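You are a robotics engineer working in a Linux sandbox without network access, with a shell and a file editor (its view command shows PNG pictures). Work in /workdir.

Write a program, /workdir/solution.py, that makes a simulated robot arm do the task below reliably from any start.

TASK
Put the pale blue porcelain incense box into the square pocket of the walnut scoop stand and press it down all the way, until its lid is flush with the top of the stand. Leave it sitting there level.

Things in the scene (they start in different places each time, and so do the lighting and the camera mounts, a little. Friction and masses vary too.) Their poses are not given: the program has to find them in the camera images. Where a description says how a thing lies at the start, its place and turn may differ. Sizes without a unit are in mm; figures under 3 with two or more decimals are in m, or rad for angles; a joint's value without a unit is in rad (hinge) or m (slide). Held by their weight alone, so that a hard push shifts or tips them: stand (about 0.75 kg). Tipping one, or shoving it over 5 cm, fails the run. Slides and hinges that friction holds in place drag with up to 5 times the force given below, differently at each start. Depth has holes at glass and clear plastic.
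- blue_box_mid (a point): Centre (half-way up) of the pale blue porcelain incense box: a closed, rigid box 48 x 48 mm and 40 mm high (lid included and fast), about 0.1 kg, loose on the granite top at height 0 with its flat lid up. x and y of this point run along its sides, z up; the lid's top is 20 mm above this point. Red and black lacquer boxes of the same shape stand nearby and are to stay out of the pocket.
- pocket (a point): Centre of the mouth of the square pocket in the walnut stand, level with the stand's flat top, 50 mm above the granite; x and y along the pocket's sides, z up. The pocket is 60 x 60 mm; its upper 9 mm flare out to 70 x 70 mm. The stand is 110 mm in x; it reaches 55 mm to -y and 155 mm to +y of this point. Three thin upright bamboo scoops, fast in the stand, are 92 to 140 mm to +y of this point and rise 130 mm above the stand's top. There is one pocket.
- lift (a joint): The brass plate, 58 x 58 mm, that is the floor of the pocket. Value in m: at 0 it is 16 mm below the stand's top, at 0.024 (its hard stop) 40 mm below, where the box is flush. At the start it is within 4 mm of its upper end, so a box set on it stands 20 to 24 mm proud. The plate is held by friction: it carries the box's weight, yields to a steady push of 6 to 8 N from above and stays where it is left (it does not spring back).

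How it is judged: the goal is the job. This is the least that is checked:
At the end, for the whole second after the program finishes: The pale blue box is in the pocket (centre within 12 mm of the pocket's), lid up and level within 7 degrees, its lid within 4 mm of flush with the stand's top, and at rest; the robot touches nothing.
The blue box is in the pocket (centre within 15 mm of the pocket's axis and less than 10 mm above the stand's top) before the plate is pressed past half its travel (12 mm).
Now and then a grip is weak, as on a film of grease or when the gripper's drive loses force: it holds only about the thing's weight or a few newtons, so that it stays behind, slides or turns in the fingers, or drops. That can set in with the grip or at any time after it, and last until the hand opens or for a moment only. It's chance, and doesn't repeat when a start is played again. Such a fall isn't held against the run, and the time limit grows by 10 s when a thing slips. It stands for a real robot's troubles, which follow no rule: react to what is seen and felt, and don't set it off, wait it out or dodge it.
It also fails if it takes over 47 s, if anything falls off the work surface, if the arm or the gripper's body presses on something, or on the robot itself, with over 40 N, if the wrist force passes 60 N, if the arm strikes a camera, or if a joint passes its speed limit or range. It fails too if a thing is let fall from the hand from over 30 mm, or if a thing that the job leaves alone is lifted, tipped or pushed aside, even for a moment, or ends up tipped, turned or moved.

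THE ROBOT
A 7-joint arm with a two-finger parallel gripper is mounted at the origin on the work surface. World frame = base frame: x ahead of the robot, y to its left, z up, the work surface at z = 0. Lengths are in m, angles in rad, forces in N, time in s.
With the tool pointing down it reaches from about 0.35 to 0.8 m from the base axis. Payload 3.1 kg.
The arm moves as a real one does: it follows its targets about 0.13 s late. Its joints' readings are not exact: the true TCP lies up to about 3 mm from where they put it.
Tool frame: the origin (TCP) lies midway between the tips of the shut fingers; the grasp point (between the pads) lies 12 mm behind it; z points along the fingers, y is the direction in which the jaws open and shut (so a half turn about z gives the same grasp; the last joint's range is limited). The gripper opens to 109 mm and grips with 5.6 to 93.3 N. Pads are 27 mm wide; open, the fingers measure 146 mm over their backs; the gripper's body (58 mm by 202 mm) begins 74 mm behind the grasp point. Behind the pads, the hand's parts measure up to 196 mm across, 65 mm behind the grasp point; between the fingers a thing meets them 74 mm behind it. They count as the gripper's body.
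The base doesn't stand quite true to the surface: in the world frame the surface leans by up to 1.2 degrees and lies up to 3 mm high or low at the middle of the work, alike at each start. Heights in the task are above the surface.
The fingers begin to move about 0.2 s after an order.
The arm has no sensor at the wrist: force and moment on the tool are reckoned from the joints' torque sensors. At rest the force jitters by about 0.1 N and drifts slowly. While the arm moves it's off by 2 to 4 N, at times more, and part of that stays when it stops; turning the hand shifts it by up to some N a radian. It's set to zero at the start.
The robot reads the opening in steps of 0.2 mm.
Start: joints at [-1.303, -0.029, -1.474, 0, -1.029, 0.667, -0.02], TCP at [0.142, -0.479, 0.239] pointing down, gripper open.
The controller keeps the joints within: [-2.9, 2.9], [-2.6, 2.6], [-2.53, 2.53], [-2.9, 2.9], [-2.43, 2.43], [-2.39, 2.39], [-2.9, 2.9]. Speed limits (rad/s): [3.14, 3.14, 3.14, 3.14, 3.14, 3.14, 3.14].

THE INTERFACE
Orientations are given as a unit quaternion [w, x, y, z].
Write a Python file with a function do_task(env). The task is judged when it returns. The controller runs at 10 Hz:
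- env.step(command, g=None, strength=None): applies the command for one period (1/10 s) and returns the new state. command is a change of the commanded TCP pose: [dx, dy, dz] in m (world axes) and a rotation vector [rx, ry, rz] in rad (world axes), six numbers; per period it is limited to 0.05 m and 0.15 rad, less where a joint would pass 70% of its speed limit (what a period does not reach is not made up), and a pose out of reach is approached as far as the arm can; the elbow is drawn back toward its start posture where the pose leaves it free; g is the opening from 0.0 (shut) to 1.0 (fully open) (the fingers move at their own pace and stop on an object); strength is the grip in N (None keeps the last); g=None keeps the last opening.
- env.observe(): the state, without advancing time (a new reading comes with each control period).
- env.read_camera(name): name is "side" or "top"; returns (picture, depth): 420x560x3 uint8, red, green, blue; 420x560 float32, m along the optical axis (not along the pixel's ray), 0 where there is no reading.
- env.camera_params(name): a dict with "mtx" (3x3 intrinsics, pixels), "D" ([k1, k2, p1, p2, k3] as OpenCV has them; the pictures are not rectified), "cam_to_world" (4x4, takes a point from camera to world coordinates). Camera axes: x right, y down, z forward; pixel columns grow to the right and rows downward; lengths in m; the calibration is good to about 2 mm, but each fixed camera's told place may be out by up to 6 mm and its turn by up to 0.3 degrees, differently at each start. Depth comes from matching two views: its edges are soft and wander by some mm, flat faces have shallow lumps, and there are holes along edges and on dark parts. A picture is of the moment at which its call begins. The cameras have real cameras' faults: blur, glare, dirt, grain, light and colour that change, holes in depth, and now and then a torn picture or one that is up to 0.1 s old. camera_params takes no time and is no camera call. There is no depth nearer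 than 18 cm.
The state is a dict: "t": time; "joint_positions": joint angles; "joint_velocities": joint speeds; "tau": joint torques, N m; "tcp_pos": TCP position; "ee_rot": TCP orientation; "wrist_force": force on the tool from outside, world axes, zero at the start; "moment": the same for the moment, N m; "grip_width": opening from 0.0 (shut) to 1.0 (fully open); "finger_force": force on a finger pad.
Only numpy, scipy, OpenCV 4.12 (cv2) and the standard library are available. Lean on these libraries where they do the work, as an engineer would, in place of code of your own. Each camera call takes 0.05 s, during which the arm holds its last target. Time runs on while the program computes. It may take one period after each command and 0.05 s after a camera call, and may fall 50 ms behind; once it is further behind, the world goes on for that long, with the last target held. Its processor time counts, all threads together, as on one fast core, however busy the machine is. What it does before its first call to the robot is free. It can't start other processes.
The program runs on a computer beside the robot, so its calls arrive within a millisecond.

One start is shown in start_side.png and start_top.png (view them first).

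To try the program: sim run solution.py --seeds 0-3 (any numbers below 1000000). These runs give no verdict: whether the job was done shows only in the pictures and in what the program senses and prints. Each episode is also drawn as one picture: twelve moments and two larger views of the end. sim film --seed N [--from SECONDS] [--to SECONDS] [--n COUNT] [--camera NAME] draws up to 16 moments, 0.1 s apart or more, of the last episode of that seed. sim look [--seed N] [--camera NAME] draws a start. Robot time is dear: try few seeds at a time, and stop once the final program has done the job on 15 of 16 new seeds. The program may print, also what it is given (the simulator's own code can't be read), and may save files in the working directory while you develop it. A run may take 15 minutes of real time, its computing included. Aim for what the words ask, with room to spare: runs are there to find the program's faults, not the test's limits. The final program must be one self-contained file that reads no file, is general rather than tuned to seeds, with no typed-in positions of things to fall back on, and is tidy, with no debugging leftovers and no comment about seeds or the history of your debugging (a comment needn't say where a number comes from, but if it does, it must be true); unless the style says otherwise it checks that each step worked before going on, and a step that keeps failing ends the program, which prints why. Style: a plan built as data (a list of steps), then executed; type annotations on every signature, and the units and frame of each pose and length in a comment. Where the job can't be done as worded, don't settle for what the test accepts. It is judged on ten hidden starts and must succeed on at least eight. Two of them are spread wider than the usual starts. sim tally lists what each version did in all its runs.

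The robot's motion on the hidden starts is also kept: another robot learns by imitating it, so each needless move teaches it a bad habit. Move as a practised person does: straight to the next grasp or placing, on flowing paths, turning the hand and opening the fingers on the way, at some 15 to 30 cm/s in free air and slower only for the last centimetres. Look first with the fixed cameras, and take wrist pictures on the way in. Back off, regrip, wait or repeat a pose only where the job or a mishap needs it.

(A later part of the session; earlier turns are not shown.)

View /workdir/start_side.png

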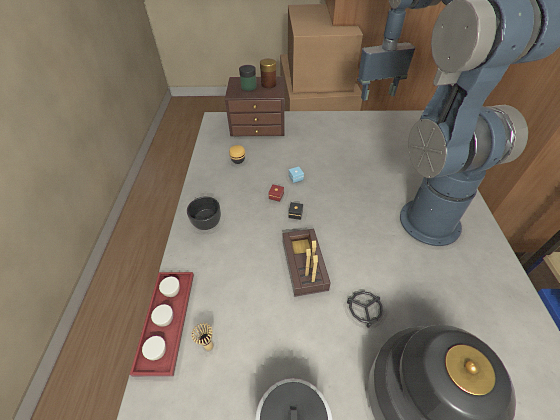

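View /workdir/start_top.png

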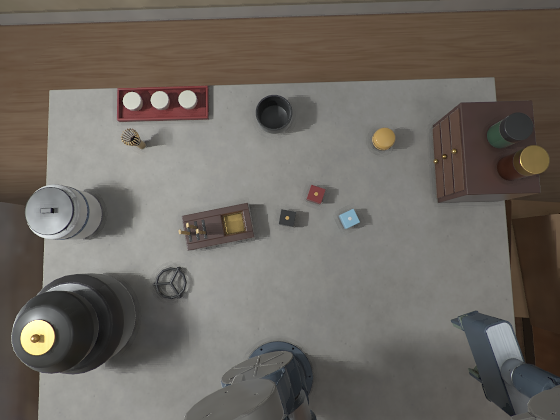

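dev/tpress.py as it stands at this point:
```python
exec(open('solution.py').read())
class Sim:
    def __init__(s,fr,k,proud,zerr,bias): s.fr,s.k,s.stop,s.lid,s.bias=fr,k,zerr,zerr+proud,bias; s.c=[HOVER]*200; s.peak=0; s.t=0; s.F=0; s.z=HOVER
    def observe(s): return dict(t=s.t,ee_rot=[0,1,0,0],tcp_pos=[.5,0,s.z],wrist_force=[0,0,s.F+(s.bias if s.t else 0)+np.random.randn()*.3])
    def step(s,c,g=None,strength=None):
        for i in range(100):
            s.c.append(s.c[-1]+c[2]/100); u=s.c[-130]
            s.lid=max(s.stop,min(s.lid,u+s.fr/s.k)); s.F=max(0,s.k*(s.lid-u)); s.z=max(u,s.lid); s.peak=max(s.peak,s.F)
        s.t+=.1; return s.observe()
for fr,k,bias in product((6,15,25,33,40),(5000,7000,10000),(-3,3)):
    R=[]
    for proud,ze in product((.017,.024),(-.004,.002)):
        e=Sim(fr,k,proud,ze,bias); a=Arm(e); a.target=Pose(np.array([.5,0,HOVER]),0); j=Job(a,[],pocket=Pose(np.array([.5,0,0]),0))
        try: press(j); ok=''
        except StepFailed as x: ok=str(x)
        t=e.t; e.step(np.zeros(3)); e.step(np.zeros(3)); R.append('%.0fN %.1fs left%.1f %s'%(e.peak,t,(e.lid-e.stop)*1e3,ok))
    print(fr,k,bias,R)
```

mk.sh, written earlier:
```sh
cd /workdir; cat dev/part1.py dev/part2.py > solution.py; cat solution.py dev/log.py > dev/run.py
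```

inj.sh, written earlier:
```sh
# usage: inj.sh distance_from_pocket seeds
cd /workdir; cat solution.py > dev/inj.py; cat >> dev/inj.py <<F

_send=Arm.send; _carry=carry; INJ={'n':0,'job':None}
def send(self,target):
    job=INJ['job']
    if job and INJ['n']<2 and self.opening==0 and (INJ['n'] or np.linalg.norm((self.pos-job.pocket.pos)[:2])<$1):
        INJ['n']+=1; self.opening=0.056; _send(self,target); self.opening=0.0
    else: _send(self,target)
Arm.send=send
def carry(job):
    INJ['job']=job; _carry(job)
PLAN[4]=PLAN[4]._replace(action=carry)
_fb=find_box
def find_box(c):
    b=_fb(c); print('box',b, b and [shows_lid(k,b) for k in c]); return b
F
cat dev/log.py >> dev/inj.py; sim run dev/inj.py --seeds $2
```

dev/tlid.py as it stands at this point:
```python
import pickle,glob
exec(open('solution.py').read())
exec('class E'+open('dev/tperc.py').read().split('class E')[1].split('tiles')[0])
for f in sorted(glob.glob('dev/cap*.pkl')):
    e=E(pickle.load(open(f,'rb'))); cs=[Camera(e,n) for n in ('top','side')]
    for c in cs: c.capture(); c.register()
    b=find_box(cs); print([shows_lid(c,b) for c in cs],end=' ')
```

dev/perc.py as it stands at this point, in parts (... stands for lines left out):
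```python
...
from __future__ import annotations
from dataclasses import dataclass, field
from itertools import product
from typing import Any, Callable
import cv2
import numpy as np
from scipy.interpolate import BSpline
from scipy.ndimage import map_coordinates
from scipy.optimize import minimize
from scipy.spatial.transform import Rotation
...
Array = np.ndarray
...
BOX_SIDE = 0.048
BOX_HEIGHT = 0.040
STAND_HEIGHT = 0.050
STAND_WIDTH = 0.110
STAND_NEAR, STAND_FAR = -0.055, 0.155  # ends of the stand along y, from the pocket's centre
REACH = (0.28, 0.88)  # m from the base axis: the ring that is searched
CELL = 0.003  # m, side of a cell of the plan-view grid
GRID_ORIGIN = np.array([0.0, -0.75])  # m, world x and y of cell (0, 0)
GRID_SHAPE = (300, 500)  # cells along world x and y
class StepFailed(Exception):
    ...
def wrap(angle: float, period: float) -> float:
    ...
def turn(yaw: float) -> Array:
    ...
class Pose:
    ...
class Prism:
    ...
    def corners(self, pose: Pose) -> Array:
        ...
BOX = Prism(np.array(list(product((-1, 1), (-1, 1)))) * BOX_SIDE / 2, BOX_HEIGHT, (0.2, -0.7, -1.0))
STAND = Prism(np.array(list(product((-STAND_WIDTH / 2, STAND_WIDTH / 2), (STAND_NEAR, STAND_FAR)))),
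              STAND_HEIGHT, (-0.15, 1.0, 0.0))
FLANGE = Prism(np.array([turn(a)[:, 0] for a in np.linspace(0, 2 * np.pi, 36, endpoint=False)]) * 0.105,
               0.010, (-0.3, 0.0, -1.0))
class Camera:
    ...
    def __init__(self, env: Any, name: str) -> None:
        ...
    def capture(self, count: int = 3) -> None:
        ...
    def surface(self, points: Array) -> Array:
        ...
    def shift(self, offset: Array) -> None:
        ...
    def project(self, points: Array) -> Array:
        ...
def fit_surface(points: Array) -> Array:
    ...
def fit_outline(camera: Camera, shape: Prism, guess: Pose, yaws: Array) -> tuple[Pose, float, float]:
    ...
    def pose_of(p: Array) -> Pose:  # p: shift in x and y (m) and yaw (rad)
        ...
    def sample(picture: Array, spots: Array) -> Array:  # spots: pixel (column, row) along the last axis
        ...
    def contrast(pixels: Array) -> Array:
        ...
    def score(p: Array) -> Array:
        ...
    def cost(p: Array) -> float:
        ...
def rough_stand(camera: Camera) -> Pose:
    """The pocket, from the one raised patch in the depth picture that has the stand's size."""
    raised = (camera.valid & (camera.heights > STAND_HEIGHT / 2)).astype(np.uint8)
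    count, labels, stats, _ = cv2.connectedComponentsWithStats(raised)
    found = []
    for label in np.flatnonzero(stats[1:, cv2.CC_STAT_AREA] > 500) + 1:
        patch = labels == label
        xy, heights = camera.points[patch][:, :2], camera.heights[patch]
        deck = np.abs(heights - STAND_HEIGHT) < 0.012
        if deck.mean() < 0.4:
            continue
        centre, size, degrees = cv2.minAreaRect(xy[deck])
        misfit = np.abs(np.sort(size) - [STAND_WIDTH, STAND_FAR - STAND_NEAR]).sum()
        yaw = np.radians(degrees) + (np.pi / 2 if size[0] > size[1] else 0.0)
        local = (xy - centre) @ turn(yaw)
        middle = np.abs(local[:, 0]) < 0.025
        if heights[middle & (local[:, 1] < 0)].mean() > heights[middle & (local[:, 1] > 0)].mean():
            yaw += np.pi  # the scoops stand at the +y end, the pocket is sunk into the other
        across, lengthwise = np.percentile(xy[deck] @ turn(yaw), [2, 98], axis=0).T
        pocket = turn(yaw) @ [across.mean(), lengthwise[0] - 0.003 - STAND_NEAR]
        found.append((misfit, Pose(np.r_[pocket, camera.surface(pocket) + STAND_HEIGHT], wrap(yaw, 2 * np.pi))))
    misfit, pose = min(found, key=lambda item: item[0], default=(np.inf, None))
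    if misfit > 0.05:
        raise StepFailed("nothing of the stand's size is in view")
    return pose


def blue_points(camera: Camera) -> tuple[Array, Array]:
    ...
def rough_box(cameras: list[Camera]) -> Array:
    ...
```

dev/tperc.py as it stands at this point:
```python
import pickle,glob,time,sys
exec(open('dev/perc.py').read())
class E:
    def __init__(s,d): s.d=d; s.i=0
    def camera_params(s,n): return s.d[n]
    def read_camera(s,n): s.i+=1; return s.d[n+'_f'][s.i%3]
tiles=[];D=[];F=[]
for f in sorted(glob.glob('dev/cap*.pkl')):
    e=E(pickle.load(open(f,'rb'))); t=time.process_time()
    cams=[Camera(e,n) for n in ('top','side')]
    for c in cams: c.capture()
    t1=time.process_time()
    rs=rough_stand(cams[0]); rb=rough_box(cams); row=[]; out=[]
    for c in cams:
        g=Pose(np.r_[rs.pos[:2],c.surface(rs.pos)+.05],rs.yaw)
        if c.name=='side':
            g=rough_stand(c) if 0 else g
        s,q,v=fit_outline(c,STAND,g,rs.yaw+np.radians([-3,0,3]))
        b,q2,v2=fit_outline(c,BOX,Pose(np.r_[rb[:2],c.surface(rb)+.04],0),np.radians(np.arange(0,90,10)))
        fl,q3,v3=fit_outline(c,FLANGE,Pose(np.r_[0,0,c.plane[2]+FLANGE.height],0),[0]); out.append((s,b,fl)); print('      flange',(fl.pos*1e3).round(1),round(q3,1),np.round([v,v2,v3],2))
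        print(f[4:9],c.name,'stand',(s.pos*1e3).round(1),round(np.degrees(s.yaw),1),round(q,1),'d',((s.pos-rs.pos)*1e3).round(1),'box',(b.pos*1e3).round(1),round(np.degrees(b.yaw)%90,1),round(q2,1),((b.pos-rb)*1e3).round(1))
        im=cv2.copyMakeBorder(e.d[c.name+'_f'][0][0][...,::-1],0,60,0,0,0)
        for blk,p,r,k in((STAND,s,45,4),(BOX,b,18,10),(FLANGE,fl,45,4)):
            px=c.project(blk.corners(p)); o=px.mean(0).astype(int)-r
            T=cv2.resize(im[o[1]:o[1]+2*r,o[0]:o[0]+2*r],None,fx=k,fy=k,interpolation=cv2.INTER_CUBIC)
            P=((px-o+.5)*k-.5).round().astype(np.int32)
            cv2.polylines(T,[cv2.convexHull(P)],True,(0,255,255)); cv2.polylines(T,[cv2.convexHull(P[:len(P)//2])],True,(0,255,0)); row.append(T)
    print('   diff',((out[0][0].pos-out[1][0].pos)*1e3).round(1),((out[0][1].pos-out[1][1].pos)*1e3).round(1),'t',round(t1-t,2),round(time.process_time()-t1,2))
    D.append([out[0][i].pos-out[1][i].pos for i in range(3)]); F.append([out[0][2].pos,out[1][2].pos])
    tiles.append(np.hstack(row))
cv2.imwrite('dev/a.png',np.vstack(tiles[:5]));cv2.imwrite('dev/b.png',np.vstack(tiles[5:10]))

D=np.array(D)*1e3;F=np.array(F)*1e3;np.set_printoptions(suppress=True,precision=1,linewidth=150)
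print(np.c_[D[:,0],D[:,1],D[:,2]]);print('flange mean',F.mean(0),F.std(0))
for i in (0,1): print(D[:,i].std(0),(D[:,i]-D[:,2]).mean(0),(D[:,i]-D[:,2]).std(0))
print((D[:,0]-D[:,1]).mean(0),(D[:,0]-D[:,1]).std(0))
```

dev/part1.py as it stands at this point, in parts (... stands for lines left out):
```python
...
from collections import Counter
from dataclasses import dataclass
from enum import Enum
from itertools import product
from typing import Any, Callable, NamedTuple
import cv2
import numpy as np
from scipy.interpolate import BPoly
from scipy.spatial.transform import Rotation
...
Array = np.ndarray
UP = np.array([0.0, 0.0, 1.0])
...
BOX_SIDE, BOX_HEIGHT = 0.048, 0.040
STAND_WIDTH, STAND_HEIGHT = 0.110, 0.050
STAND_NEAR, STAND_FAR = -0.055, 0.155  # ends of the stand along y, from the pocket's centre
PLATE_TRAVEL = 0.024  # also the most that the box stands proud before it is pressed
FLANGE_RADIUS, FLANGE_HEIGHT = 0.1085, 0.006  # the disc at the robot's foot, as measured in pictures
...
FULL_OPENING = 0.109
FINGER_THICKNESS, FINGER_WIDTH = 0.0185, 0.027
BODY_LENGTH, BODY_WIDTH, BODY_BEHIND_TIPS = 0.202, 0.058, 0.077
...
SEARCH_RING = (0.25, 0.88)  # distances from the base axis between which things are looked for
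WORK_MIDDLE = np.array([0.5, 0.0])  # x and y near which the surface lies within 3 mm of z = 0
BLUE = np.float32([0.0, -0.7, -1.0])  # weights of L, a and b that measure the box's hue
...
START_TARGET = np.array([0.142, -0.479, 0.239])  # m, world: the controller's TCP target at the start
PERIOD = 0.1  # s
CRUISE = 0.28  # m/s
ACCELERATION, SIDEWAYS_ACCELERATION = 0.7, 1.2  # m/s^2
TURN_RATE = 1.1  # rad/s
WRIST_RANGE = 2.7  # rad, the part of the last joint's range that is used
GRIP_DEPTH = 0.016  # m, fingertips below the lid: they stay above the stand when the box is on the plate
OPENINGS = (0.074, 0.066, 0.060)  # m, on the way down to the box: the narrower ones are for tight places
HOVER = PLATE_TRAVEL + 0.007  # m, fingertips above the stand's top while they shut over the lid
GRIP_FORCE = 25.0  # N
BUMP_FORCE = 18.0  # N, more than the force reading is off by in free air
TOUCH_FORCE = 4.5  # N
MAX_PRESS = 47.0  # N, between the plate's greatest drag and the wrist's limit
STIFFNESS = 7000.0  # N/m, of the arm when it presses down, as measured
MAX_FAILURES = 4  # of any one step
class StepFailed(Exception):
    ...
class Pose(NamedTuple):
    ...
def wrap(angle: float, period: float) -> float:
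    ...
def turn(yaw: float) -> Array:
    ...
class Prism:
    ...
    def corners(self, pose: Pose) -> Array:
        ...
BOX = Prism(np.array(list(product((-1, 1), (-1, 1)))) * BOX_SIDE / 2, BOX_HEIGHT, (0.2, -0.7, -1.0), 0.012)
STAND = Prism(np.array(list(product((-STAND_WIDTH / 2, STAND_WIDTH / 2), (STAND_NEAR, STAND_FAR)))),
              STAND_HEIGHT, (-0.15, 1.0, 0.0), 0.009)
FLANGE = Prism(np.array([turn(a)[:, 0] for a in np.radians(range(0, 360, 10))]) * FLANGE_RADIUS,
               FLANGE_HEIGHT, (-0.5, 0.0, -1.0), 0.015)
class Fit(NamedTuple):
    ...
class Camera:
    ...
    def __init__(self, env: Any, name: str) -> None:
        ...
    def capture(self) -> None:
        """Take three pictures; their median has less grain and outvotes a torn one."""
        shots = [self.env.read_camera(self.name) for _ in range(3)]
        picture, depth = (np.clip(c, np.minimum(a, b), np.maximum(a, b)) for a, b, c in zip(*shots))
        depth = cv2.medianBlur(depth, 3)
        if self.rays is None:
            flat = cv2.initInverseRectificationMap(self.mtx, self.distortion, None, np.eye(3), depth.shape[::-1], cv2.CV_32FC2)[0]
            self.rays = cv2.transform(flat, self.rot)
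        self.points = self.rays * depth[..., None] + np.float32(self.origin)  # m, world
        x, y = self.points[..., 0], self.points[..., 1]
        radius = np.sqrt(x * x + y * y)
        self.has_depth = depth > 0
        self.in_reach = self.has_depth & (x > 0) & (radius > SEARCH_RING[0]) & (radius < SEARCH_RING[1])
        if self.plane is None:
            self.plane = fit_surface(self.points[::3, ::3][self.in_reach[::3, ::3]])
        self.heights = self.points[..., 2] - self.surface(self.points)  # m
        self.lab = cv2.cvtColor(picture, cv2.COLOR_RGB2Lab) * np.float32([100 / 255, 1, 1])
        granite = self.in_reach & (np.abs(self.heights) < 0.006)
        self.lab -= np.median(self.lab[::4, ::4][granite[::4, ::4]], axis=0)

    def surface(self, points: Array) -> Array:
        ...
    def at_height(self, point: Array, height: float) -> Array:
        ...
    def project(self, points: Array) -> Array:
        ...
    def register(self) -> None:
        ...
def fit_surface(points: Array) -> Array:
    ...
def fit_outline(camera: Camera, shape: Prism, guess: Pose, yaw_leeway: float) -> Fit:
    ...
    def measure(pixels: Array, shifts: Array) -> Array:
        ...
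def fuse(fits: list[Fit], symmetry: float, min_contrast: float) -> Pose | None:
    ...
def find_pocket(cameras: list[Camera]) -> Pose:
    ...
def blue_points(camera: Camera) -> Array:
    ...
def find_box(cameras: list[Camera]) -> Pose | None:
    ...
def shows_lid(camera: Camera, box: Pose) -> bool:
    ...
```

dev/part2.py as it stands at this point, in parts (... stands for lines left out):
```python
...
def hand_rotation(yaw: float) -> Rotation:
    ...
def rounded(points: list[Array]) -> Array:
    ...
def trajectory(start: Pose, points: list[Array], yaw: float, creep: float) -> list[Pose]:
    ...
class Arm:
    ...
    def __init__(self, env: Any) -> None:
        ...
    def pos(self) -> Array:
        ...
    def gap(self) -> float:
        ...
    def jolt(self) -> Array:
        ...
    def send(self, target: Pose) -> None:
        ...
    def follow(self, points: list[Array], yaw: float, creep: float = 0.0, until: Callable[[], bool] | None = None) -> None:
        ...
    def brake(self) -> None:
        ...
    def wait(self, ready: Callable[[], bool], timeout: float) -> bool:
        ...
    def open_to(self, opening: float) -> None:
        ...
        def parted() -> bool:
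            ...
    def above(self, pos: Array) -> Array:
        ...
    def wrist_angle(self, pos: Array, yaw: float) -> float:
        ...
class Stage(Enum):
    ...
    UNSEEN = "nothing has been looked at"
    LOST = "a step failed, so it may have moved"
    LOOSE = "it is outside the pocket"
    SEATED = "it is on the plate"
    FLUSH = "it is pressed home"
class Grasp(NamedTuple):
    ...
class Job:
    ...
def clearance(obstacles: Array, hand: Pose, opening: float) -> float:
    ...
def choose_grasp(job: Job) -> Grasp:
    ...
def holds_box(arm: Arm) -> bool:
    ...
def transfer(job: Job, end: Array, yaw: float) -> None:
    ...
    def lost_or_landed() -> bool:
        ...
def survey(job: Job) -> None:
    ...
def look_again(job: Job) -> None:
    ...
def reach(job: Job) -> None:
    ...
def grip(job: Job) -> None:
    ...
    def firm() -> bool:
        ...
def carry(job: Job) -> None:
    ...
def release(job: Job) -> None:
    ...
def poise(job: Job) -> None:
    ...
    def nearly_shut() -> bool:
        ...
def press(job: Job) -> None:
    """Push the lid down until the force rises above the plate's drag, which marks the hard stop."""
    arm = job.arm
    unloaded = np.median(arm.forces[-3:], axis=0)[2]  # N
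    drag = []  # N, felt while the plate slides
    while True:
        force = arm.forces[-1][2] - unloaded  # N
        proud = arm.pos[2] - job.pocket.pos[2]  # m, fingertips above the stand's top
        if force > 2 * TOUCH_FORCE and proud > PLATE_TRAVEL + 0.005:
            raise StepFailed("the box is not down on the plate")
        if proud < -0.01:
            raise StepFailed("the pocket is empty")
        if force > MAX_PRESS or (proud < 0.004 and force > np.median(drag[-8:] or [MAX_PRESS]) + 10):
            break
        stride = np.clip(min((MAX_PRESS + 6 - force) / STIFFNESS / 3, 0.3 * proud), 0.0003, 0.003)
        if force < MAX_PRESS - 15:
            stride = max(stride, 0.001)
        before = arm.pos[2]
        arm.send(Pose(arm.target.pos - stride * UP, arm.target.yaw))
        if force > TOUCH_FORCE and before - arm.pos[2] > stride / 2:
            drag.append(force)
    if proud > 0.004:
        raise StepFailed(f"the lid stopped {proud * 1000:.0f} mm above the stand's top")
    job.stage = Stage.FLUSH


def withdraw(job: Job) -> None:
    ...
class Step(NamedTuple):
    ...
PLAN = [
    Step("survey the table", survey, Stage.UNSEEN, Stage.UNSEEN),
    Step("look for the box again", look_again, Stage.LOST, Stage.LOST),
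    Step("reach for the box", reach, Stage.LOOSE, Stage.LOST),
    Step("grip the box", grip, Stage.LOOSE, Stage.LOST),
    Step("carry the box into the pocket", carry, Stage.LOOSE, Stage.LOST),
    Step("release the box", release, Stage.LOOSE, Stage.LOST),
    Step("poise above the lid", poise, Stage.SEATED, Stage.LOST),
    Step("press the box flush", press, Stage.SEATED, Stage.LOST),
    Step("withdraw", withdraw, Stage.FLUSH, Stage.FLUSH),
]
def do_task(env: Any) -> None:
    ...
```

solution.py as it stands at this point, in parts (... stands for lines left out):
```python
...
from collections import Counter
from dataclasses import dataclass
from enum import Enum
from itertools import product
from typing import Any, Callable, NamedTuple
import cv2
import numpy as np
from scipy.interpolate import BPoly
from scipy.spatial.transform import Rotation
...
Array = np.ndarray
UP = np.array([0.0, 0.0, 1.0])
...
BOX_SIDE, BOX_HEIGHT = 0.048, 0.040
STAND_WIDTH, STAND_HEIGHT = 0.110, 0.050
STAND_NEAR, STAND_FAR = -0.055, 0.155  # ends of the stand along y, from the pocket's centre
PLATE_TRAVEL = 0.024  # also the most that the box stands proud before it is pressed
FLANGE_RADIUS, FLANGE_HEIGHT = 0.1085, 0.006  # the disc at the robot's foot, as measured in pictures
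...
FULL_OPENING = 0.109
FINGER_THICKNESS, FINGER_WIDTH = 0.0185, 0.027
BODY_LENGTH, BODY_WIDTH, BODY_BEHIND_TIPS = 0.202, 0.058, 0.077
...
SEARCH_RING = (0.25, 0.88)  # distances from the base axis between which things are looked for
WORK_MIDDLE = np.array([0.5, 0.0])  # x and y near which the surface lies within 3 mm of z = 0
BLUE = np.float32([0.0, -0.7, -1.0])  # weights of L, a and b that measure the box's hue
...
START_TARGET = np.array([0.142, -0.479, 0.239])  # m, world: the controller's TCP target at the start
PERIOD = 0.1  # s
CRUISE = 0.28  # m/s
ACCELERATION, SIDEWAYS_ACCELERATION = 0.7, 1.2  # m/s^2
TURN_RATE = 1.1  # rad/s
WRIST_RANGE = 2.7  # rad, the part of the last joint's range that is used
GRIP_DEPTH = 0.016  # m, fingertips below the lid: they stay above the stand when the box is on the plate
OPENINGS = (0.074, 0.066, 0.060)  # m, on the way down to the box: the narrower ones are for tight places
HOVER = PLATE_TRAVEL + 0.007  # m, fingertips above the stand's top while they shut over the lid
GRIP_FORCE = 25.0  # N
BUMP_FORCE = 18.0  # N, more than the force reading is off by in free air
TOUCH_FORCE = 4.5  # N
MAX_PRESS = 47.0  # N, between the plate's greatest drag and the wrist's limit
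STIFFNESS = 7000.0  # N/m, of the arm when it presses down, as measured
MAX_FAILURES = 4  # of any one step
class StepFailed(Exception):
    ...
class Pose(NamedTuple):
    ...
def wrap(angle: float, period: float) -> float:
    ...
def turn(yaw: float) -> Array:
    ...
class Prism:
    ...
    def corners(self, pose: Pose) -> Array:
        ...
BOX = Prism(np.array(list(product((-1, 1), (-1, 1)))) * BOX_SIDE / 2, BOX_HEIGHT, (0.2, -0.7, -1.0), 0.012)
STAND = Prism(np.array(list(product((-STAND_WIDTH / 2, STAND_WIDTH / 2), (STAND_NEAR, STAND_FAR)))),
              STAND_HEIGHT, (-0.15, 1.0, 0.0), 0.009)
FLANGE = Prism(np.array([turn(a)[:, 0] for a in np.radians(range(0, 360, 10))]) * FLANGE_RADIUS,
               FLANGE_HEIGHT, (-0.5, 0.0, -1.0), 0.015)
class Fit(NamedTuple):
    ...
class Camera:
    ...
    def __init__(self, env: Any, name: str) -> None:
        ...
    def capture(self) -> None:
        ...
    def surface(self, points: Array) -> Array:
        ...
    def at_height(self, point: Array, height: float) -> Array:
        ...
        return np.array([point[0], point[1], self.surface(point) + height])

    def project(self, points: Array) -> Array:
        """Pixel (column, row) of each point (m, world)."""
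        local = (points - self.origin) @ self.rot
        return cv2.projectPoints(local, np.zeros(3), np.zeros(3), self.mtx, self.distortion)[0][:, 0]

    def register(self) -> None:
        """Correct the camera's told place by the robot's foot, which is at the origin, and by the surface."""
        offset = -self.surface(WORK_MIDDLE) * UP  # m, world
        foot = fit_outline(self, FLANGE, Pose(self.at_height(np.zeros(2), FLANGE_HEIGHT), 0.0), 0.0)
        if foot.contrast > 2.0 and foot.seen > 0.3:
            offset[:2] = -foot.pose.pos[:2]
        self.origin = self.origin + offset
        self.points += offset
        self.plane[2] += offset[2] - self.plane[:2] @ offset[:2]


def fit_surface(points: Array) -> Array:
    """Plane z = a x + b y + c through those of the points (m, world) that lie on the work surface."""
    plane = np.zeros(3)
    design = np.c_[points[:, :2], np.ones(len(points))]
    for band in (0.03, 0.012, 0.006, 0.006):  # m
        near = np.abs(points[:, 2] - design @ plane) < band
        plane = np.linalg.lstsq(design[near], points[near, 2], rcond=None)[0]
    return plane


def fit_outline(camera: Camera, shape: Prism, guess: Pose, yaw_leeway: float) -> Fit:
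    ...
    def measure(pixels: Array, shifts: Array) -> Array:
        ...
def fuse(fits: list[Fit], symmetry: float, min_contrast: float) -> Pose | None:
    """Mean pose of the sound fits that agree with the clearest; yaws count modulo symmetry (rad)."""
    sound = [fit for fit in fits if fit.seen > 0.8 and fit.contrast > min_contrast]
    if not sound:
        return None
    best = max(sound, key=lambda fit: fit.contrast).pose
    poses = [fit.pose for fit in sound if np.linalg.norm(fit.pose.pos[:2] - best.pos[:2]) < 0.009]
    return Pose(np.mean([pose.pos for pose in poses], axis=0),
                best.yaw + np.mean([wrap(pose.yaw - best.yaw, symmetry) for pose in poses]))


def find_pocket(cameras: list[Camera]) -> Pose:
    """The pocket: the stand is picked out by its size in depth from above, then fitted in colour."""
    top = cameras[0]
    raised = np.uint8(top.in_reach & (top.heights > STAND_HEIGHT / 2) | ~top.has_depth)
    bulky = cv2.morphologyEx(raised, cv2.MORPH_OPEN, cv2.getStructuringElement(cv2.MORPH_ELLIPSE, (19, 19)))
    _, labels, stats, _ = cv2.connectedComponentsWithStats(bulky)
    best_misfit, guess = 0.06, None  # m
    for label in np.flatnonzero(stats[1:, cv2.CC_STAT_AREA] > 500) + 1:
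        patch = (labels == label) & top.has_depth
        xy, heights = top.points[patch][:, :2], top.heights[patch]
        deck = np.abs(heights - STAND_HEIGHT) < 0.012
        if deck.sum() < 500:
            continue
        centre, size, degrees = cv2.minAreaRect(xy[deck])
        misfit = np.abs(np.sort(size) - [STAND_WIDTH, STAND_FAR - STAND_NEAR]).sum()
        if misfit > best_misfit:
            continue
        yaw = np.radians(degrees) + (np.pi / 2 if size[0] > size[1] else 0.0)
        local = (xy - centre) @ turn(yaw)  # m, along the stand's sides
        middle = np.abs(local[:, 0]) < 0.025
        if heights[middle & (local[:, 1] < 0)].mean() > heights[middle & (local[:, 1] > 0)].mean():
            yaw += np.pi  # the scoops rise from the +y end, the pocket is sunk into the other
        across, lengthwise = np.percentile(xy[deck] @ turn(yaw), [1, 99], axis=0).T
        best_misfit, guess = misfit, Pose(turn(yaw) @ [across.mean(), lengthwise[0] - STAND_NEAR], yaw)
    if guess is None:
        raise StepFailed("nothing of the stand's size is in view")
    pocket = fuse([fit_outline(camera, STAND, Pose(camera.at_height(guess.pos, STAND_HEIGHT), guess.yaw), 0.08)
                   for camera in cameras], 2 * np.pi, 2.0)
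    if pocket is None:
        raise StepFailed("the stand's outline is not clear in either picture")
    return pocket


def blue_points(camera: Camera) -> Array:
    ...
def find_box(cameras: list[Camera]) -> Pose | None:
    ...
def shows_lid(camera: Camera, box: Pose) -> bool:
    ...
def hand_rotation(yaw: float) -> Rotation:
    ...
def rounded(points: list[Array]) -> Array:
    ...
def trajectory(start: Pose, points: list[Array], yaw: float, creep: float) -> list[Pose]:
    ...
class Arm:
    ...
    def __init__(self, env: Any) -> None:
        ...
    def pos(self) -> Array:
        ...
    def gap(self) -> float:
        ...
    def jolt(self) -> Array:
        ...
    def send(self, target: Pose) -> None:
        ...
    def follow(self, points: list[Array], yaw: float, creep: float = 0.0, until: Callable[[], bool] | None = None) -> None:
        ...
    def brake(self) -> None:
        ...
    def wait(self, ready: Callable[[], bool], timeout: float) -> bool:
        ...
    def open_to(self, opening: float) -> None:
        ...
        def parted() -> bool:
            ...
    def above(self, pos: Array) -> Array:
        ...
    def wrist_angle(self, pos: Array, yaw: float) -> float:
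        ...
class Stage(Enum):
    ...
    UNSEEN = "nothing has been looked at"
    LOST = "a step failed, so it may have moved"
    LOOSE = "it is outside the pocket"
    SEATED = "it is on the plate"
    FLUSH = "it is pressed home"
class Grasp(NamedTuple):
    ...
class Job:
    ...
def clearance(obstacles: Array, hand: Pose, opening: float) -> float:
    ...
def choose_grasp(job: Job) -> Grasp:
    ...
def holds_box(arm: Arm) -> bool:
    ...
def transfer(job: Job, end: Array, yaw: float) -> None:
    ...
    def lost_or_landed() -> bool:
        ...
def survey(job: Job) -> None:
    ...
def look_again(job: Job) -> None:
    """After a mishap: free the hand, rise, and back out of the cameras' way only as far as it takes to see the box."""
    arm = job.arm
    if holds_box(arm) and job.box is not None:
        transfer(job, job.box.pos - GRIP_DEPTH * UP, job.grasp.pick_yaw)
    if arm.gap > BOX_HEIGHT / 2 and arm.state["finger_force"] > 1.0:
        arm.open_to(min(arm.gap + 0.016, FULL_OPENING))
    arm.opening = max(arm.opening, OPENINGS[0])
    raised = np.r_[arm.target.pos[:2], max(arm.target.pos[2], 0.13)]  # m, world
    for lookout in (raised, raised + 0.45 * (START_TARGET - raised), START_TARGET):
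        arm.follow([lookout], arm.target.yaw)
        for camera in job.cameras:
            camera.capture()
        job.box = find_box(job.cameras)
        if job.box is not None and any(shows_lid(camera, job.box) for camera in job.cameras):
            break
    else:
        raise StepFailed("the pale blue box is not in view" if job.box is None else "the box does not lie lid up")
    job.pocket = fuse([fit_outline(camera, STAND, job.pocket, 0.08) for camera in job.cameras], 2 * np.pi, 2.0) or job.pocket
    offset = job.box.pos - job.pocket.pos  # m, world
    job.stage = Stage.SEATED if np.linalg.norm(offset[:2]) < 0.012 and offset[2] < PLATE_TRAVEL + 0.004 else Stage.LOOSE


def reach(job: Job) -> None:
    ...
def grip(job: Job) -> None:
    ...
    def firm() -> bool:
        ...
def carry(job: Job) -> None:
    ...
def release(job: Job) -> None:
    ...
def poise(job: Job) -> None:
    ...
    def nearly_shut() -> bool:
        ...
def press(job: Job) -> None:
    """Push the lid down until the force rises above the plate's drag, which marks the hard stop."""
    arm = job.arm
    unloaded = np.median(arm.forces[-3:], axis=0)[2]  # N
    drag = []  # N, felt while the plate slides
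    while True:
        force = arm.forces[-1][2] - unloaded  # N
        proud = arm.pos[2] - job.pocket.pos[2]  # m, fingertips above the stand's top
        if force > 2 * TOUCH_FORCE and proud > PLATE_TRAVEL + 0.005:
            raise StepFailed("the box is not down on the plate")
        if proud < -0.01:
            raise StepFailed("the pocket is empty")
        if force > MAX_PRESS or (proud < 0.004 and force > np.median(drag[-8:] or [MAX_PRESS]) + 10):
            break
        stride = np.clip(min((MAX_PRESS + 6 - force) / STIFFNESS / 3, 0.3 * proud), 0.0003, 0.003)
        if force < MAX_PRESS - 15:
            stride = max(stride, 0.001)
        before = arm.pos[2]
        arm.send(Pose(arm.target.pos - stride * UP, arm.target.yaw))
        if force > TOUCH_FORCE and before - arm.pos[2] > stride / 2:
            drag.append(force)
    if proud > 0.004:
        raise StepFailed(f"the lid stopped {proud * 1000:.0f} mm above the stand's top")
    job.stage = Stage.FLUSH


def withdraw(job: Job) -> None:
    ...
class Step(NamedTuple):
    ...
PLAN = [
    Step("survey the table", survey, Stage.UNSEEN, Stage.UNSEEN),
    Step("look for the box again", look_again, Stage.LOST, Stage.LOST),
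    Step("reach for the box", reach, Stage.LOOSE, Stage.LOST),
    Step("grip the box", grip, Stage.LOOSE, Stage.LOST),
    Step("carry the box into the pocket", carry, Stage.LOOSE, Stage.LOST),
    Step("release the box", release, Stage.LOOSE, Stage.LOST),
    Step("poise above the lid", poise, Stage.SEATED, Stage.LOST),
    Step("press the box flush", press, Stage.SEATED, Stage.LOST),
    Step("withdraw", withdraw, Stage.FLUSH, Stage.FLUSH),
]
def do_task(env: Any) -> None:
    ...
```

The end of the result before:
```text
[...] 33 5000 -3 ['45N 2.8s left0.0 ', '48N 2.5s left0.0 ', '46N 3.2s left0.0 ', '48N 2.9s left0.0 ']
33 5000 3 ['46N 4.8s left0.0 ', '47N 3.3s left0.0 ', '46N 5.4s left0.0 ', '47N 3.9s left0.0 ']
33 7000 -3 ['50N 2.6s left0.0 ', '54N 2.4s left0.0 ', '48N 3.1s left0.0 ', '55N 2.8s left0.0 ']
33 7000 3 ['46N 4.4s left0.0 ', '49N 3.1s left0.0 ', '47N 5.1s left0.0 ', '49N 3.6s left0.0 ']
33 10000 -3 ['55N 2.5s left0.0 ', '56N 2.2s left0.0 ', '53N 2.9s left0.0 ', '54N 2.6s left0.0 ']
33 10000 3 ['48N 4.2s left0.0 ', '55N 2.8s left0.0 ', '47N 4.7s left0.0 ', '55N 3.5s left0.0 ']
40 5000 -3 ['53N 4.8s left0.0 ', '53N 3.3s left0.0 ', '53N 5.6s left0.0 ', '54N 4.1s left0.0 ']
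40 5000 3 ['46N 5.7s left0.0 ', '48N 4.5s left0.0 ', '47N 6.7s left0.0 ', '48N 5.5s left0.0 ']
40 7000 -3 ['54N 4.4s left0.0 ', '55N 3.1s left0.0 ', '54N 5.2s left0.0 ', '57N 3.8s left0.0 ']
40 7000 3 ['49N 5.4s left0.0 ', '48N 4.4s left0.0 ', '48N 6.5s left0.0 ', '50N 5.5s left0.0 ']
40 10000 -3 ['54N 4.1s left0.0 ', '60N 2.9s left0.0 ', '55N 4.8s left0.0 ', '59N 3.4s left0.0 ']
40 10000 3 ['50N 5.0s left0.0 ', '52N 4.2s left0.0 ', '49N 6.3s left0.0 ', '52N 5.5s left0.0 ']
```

```bash
cd /workdir; cat > dev/t17.py <<'E'
import pickle,glob,time,sys
exec(open('solution.py').read())
exec('class E'+open('dev/tperc.py').read().split('class E')[1].split('tiles')[0])
d=pickle.load(open(sys.argv[1],'rb')); d=dict(d['par'],top_f=[x[2] for x in d['F'][:3]],side_f=[x[2] for x in d['F'][3:6]])
_fo=fit_outline; T={}
def fit_outline(c,s,g,y):
    r=_fo(c,s,g,y); print(c.name,r, np.degrees(c.plane[:2]), c.plane[2])
    im=cv2.copyMakeBorder(d[c.name+'_f'][0][0][...,::-1],0,60,0,0,0); R,k=(18,15) if s is BOX else (45,6)
    px=c.project(s.corners(r.pose)); o=px.mean(0).astype(int)-R
    t=cv2.resize(im[o[1]:o[1]+2*R,o[0]:o[0]+2*R],None,fx=k,fy=k,interpolation=cv2.INTER_CUBIC)
    P=((px-o+.5)*k-.5).round().astype(np.int32)
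    cv2.polylines(t,[cv2.convexHull(P)],True,(0,255,255)); cv2.polylines(t,[cv2.convexHull(P[:len(P)//2])],True,(0,255,0)); T.setdefault(c.name,[]).append(t)
    return r
e=E(d); survey(Job(None,[Camera(e,n) for n in ('top','side')]))
cv2.imwrite('dev/a.png',np.vstack([np.hstack(v) for v in T.values()]))
E
python dev/t17.py dev/log_591_128.pkl
```

View /workdir/dev/a.png

```text
top Fit(pose=Pose(pos=array([-0.0075    ,  0.006075  ,  0.00012436]), yaw=np.float64(0.0)), contrast=np.float64(9.140718978096254), seen=np.float64(0.5369600883456209)) [-0.20599935 -0.36698115] -0.005875638619212188
side Fit(pose=Pose(pos=array([0.005625  , 0.0046875 , 0.01939959]), yaw=np.float64(0.0)), contrast=np.float64(11.538942659282089), seen=np.float64(0.6739930889418542)) [-0.01841586 -0.62970619] 0.013399591775266931
top Fit(pose=Pose(pos=array([0.59567666, 0.12876372, 0.04880039]), yaw=np.float64(6.21775164582478)), contrast=np.float64(4.686901796349503), seen=np.float64(0.9904637181616495)) [-0.20599935 -0.36698115] 0.0017857381493439472
side Fit(pose=Pose(pos=array([0.58683416, 0.12847122, 0.04847562]), yaw=np.float64(6.219618312491446)), contrast=np.float64(5.154487110185784), seen=np.float64(1.0)) [-0.01841586 -0.62970619] 0.00010738302524740395
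top Fit(pose=Pose(pos=array([ 0.37088902, -0.31966766,  0.04247086]), yaw=np.float64(0.5371999999999999)), contrast=np.float64(11.070941687300403), seen=np.float64(1.0)) [-0.20599935 -0.36698115] 0.0017857381493439472
side Fit(pose=Pose(pos=array([ 0.36656902, -0.31141766,  0.04344419]), yaw=np.float64(0.5235999999999998)), contrast=np.float64(13.041914101958323), seen=np.float64(1.0)) [-0.01841586 -0.62970619] 0.00010738302524740395
```

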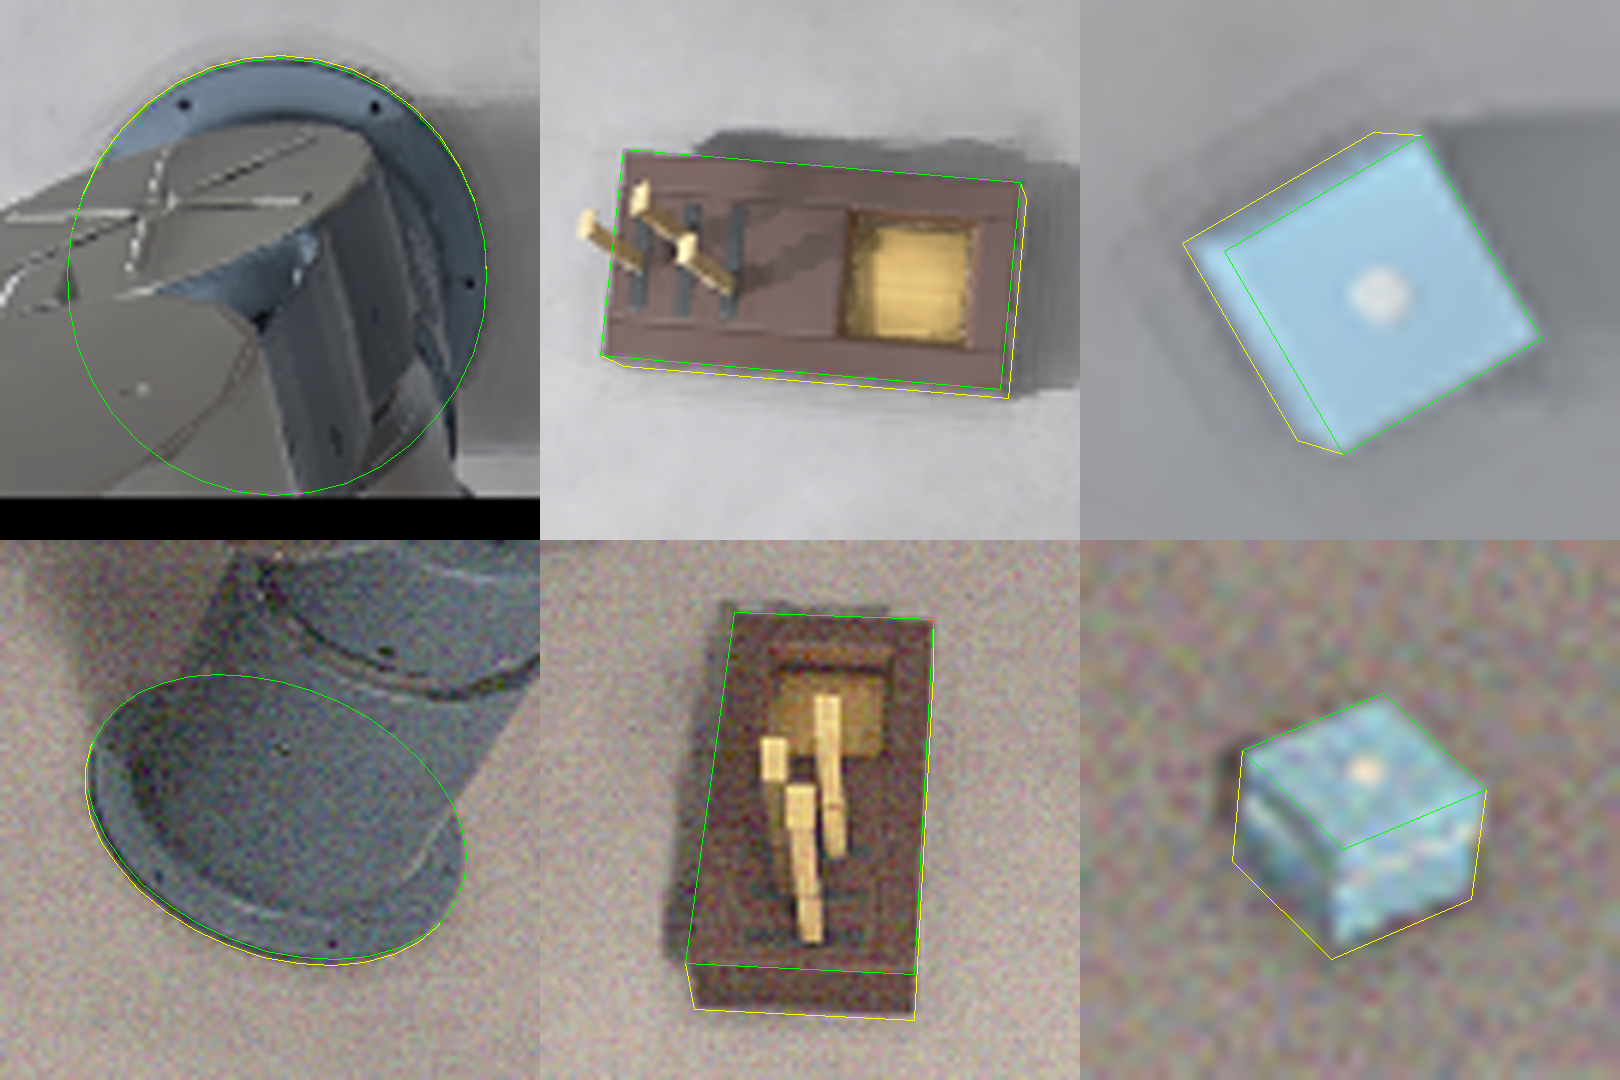

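```bash
cd /workdir; python - <<'E'
s=open('dev/part1.py').read()
a=s.index('    def register'); b=s.index('def fit_surface')
s=s[:a]+'''    def register(self) -> None:
        """Correct the depth's scale and the camera's told place by the surface and by the robot's foot."""
        drop = self.origin[2] - self.surface(WORK_MIDDLE)  # m, from the camera down to the surface as seen
        stretch = 1 + DEPTH_SHARE * self.surface(WORK_MIDDLE) / drop
        self.rays *= stretch
        self.points += np.float32(stretch - 1) * (self.points - np.float32(self.origin))
        self.plane[2] -= (stretch - 1) * (self.origin[2] - self.surface(self.origin))
        offset = -self.surface(WORK_MIDDLE) * UP  # m, world
        foot = fit_outline(self, FLANGE, Pose(self.at_height(np.zeros(2), FLANGE_HEIGHT), 0.0), 0.0)
        if foot.contrast > 2.0 and foot.seen > 0.3:
            offset[:2] = -foot.pose.pos[:2]  # the foot is centred on the origin
        self.origin = self.origin + offset
        self.points += offset
        self.plane[2] += offset[2] - self.plane[:2] @ offset[:2]


'''+s[b:]
s=s.replace("BLUE = np","DEPTH_SHARE = 0.7  # of an error in the surface's z, the part put down to the depth's scale\nBLUE = np")
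s=s.replace("best.pos[:2]) < 0.009]","best.pos[:2]) < 0.013]")
s=s.replace("lengthwise[0] - STAND_NEAR]","lengthwise[0] - 0.003 - STAND_NEAR]").replace("guess.yaw), 0.08)","guess.yaw), 0.1)")
open('dev/part1.py','w').write(s)
s=open('dev/part2.py').read()
s=s.replace("if force > TOUCH_FORCE and before - arm.pos[2] > stride / 2:","if before - arm.pos[2] > stride / 2:").replace("drag = []  # N, felt while the plate slides","drag = []  # N, felt while the fingertips advance").replace("job.pocket, 0.08)","job.pocket, 0.1)")
s=s.replace("np.median(drag[-8:] or [MAX_PRESS]) + 10","np.median(drag[-5:] or [MAX_PRESS]) + 9")
open('dev/part2.py','w').write(s)
E
sh dev/mk.sh
cat > dev/talpha.py <<'E'
import pickle,glob,time,sys
exec(open('solution.py').read())
exec('class E'+open('dev/tperc.py').read().split('class E')[1].split('tiles')[0])
np.set_printoptions(suppress=True,precision=1,linewidth=200)
_f=fuse;O=[]
def fuse(fits,a,b):
    O.extend((fits[0].pose.pos-fits[1].pose.pos)[:2]*1e3); return _f(fits,a,b)
D=[]
for f in sorted(glob.glob('dev/cap*.pkl'))+['dev/log_591_128.pkl','dev/log_511_37.pkl']:
    d=pickle.load(open(f,'rb'))
    if 'F' in d: d=dict(d['par'],top_f=[x[2] for x in d['F'][:3]],side_f=[x[2] for x in d['F'][3:6]])
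    D.append(d)
for DEPTH_SHARE in (0,.35,.7,1):
    O.clear()
    for d in D: e=E(d); survey(Job(None,[Camera(e,n) for n in ('top','side')]))
    A=np.array(O).reshape(-1,4); print(DEPTH_SHARE,'mean',A.mean(0),'rms',np.sqrt((A**2).mean(0)),'max',abs(A).max(0))
E
python dev/talpha.py; python dev/tpress.py | grep -v ' 5000'
```

```text
0 mean [ 1.6 -0.8  1.  -1.5] rms [3.3 2.5 2.3 3.1] max [9.3 6.6 4.3 8.3]
0.35 mean [ 1.3 -0.7  0.8 -1.3] rms [2.2 2.4 1.8 2.5] max [5.1 6.5 4.5 6. ]
0.7 mean [ 1.1 -1.1  0.9 -1. ] rms [1.6 2.5 1.6 1.9] max [3.5 6.8 3.8 4.5]
1 mean [ 0.7 -1.2  0.7 -0.9] rms [1.6 2.5 1.7 1.9] max [3.4 6.6 3.2 4.5]
6 7000 -3 ['26N 2.0s left0.0 ', '31N 1.5s left0.0 ', '30N 2.1s left0.0 ', '29N 1.5s left0.0 ']
6 7000 3 ['30N 2.2s left0.0 ', '27N 1.6s left0.0 ', '28N 2.2s left0.0 ', '32N 1.7s left0.0 ']
6 10000 -3 ['37N 2.0s left0.0 ', '33N 1.4s left0.0 ', '31N 2.0s left0.0 ', '30N 1.4s left0.0 ']
6 10000 3 ['31N 2.1s left0.0 ', '37N 1.6s left0.0 ', '29N 2.1s left0.0 ', '33N 1.6s left0.0 ']
15 7000 -3 ['40N 2.2s left0.0 ', '34N 1.6s left0.0 ', '34N 2.2s left0.0 ', '41N 1.8s left0.0 ']
15 7000 3 ['33N 2.3s left0.0 ', '40N 1.9s left0.0 ', '40N 2.5s left0.0 ', '40N 2.0s left0.0 ']
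15 10000 -3 ['44N 2.1s left0.0 ', '46N 1.6s left0.0 ', '43N 2.2s left0.0 ', '44N 1.7s left0.0 ']
15 10000 3 ['46N 2.3s left0.0 ', '47N 1.8s left0.0 ', '43N 2.4s left0.0 ', '43N 1.9s left0.0 ']
25 7000 -3 ['49N 2.4s left0.0 ', '44N 1.9s left0.0 ', '50N 2.6s left0.0 ', '49N 2.2s left0.0 ']
25 7000 3 ['44N 2.6s left0.0 ', '45N 2.3s left0.0 ', '45N 3.0s left0.0 ', '43N 2.6s left0.0 ']
25 10000 -3 ['53N 2.3s left0.0 ', '57N 1.9s left0.0 ', '54N 2.5s left0.0 ', '56N 2.1s left0.0 ']
25 10000 3 ['46N 2.5s left0.0 ', '51N 2.2s left0.0 ', '51N 2.8s left0.0 ', '48N 2.4s left0.0 ']
33 7000 -3 ['47N 2.6s left0.0 ', '55N 2.4s left0.0 ', '49N 3.0s left0.0 ', '54N 2.8s left0.0 ']
33 7000 3 ['46N 4.4s left0.0 ', '48N 3.0s left0.0 ', '45N 5.0s left0.0 ', '50N 3.6s left0.0 ']
33 10000 -3 ['55N 2.5s left0.0 ', '60N 2.3s left0.0 ', '54N 2.9s left0.0 ', '60N 2.7s left0.0 ']
33 10000 3 ['48N 4.2s left0.0 ', '53N 2.8s left0.0 ', '48N 4.8s left0.0 ', '52N 3.4s left0.0 ']
40 7000 -3 ['53N 4.5s left0.0 ', '56N 3.1s left0.0 ', '52N 5.1s left0.0 ', '54N 3.7s left0.0 ']
40 7000 3 ['47N 5.1s left0.0 ', '50N 4.2s left0.0 ', '46N 6.3s left0.0 ', '48N 5.8s left0.0 ']
40 10000 -3 ['53N 4.1s left0.0 ', '61N 2.9s left0.0 ', '54N 4.8s left0.0 ', '58N 3.5s left0.0 ']
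40 10000 3 ['51N 5.0s left0.0 ', '52N 4.1s left0.0 ', '50N 6.2s left0.0 ', '53N 5.3s left0.0 ']
```

```bash
cd /workdir; python - <<'E'
s=open('dev/part1.py').read()
a=s.index('    def register'); b=s.index('def fit_surface')
s=s[:a]+'''    def register(self) -> None:
        """Correct the depth's scale by the work surface, and the camera's told place by the robot's foot."""
        stretch = self.origin[2] / (self.origin[2] - self.surface(WORK_MIDDLE))
        self.rays *= stretch
        self.points += np.float32(stretch - 1) * (self.points - np.float32(self.origin))
        self.plane[2] -= (stretch - 1) * (self.origin[2] - self.surface(self.origin))
        foot = fit_outline(self, FLANGE, Pose(self.at_height(np.zeros(2), FLANGE_HEIGHT), 0.0), 0.0)
        if foot.contrast > 2.0 and foot.seen > 0.3:
            error = np.r_[foot.pose.pos[:2], 0.0]  # m, world: the foot is centred on the origin
            self.origin -= error
            self.points -= error
            self.plane[2] += self.plane[:2] @ error[:2]


'''+s[b:]
s=s.replace("DEPTH_SHARE = 0.7  # of an error in the surface's z, the part put down to the depth's scale\n","")
s=s.replace('''            flat = cv2.initInverseRectificationMap(self.mtx, self.distortion, None, np.eye(3), depth.shape[::-1], cv2.CV_32FC2)[0]
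''','''            flat, _ = cv2.initInverseRectificationMap(self.mtx, self.distortion, None, np.eye(3),
                                                      depth.shape[::-1], cv2.CV_32FC2)
''')
open('dev/part1.py','w').write(s)
s=open('dev/part2.py').read()
a=s.index("        stride = np.clip"); b=s.index("        before = arm.pos[2]")
s=s[:a]+'''        # The arm lags, so the stride shrinks as the stop nears and as the force nears its limit.
        headroom = (MAX_PRESS + 6 - force) / STIFFNESS  # m
        stride = np.clip(min(headroom / 3, 0.3 * proud), 0.001 if force < 20 else 0.0004, 0.003)  # m
'''+s[b:]
s=s.replace("before = arm.pos[2]\n","before = arm.pos[2]  # m, world z\n")
open('dev/part2.py','w').write(s)
E
sh dev/mk.sh; python dev/tpress.py | grep -v ' 5000' | tail -12; python dev/tall.py | cut -c1-130 | head -11; sh dev/inj.sh 0.105 13; sh dev/inj.sh 0.165 16
```

```text
25 7000 -3 ['40N 3.2s left0.0 ', '41N 1.9s left0.0 ', '39N 3.4s left0.0 ', '41N 2.1s left0.0 ']
25 7000 3 ['40N 3.5s left0.0 ', '43N 2.3s left0.0 ', '40N 3.8s left0.0 ', '42N 2.6s left0.0 ']
25 10000 -3 ['40N 3.0s left0.0 ', '45N 1.8s left0.0 ', '42N 3.3s left0.0 ', '50N 2.1s left0.0 ']
25 10000 3 ['42N 3.3s left0.0 ', '48N 2.2s left0.0 ', '39N 3.6s left0.0 ', '49N 2.5s left0.0 ']
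33 7000 -3 ['47N 3.5s left0.0 ', '51N 2.4s left0.0 ', '46N 3.8s left0.0 ', '52N 2.8s left0.0 ']
33 7000 3 ['48N 4.0s left0.0 ', '48N 3.0s left0.0 ', '47N 4.5s left0.0 ', '48N 3.5s left0.0 ']
33 10000 -3 ['49N 3.3s left0.0 ', '53N 2.2s left0.0 ', '49N 3.7s left0.0 ', '55N 2.6s left0.0 ']
33 10000 3 ['51N 3.9s left0.0 ', '53N 2.9s left0.0 ', '51N 4.4s left0.0 ', '54N 3.4s left0.0 ']
40 7000 -3 ['55N 4.0s left0.0 ', '55N 3.1s left0.0 ', '53N 4.6s left0.0 ', '54N 3.6s left0.0 ']
40 7000 3 ['49N 4.8s left0.0 ', '51N 4.4s left0.0 ', '47N 6.0s left0.0 ', '50N 5.5s left0.0 ']
40 10000 -3 ['54N 3.7s left0.0 ', '58N 2.8s left0.0 ', '57N 4.5s left0.0 ', '61N 3.6s left0.0 ']
40 10000 3 ['52N 4.7s left0.0 ', '51N 4.1s left0.0 ', '49N 5.6s left0.0 ', '50N 5.4s left0.0 ']
cap0_74178. fl 7.1 | fl 10.6 | guess [-1.3  0.3] -1.2 | d [3.4 1.5] -0.1 c [4.9 6.4] | d [ 2.6 -2.4] 0.0 c [13.4 15.8] holes 0.00
cap1_51587. fl 8.7 | fl 12.8 | guess [ 1.3 -1.3] 1.7 | d [ 3.2 -1.7] -0.2 c [3.8 6.4] | d [ 3.2 -4.5] -0.1 c [16.  14.4] holes 0.0
cap2_13097. fl 8.9 | fl 13.4 | guess [0.8 1.7] 0.5 | d [0.3 1. ] 0.0 c [6.5 9.1] | d [1.5 0.6] -0.8 c [16.  13.1] holes 0.00
cap3_89543. fl 6.0 | fl 8.3 | guess [-1.  -2.4] -0.5 | d [0.7 0. ] -0.2 c [4.5 6.6] | d [2.6 0.6] 1.6 c [14.  13.5] holes 0.00
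cap4_46141. fl 7.1 | fl 11.1 | guess [-0.2 -3.5] 1.7 | d [-0.7 -1.1] -0.1 c [3.3 6.1] | d [0.4 0.7] -0.1 c [17.5 14.3] holes 0.00
cap5_73660. fl 9.4 | fl 10.6 | guess [1.  2.3] -0.6 | d [ 1.1 -6.6] -0.4 c [5.5 7. ] | d [-1.3 -1.9] 0.0 c [17.1 12.8] holes 0.00
cap6_219.pk fl 7.2 | fl 12.4 | guess [ 1.4 -1.6] 1.2 | d [-0.2 -0.7] -0.2 c [3.1 9.6] | d [-0.8  1.1] -1.6 c [ 5.5 15.3] holes 0.0
cap7_35651. fl 7.0 | fl 10.6 | guess [-1.8 -0.6] -1.2 | d [1.4 1. ] 0.2 c [6.3 6.7] | d [ 1.7 -3. ] -0.8 c [16.3 13.7] holes 0.00
cap8_92443. fl 8.5 | fl 12.0 | guess [ 1.6 -0.3] 3.6 | d [ 0.9 -2.1] -0.1 c [6.  7.4] | d [-0.1 -0.6] -0.8 c [ 9.7 12.1] holes 0.0
cap9_86783. fl 7.2 | fl 11.1 | guess [ 1.1 -4.5] 2.3 | d [-1.  -0.6] 0.0 c [5. 7.] | d [-0.4  0.4] 0.8 c [18.7 14.2] holes 0.00
log_414_126 fl 7.0 | fl 10.6 | guess [-1.8 -0.6] -1.2 | d [1.8 0.7] 0.2 c [6.3 6.8] | d [ 2.  -2.8] -0.8 c [16.3 13.7] holes 0.00
seed 13: ran (20.58 s, 0.18 s of it while the program computed)
  peaks (forces smoothed over 0.04 s; joint_speed as a share of its limit): {'wrist_N': 51.33, 'joint_speed': 0.44}
  printed:
    box Pose(pos=array([0.42477138, 0.0229237 , 0.03994873]), yaw=np.float64(-0.6018000000000001)) [True, True]
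    'carry the box into the pocket' failed at 5.1 s: the box slipped from the fingers
    box Pose(pos=array([0.47394264, 0.21498268, 0.07641529]), yaw=np.float64(-0.12693333333333337)) [False, False]
    box Pose(pos=array([0.47362738, 0.2120635 , 0.07595587]), yaw=np.float64(-0.12693333333333334)) [True, False]
    'press the box flush' failed at 11.6 s: the lid stopped 5 mm above the stand's top
    'look for the box again' failed at 12.0 s: the hand ran into something
    'look for the box again' failed at 12.2 s: the hand ran into something
    box Pose(pos=array([0.47398258, 0.21611438, 0.0562612 ]), yaw=np.float64(-0.1133333333333334)) [False, False]
    box Pose(pos=array([0.47365285, 0.21234829, 0.0547751 ]), yaw=np.float64(-0.12693333333333334)) [True, False]
    'press the box flush' failed at 18.7 s: the lid stopped 5 mm above the stand's top
    'look for the box again' failed at 19.1 s: the hand ran into something
    'look for the box again' failed at 19.3 s: the hand ran into something
    Giving up: 'look for the box again' has failed 4 times.
    /workdir/dev/log_476_202.pkl grasp [-34.  -7.] 0.074
    seat z 41.7 fxy 3.2 | press end 5.2 drag 10.5 fmax 50.2
seed 13 drawn, picture: /workdir/pics/film_26_13.png
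1 run
seed 16: ran (14.48 s, 0.18 s of it while the program computed)
  peaks (forces smoothed over 0.04 s; joint_speed as a share of its limit): {'wrist_N': 26.77, 'joint_speed': 0.3}
  printed:
    box Pose(pos=array([ 0.50469224, -0.20620422,  0.04226875]), yaw=np.float64(-0.1269333333333334)) [True, True]
    'carry the box into the pocket' failed at 4.7 s: the box slipped from the fingers
    box Pose(pos=array([ 0.49062692, -0.10204632,  0.04099509]), yaw=np.float64(-0.05666666666666668)) [True, False]
    The box is in the pocket and pressed down to the stop.
    /workdir/dev/log_510_38.pkl grasp [-3. -4.] 0.074
    seat z 4.8 fxy 3.7 | press end -2.4 drag 9.7 fmax 23.7
seed 16 drawn, picture: /workdir/pics/film_27_16.png
1 run
```

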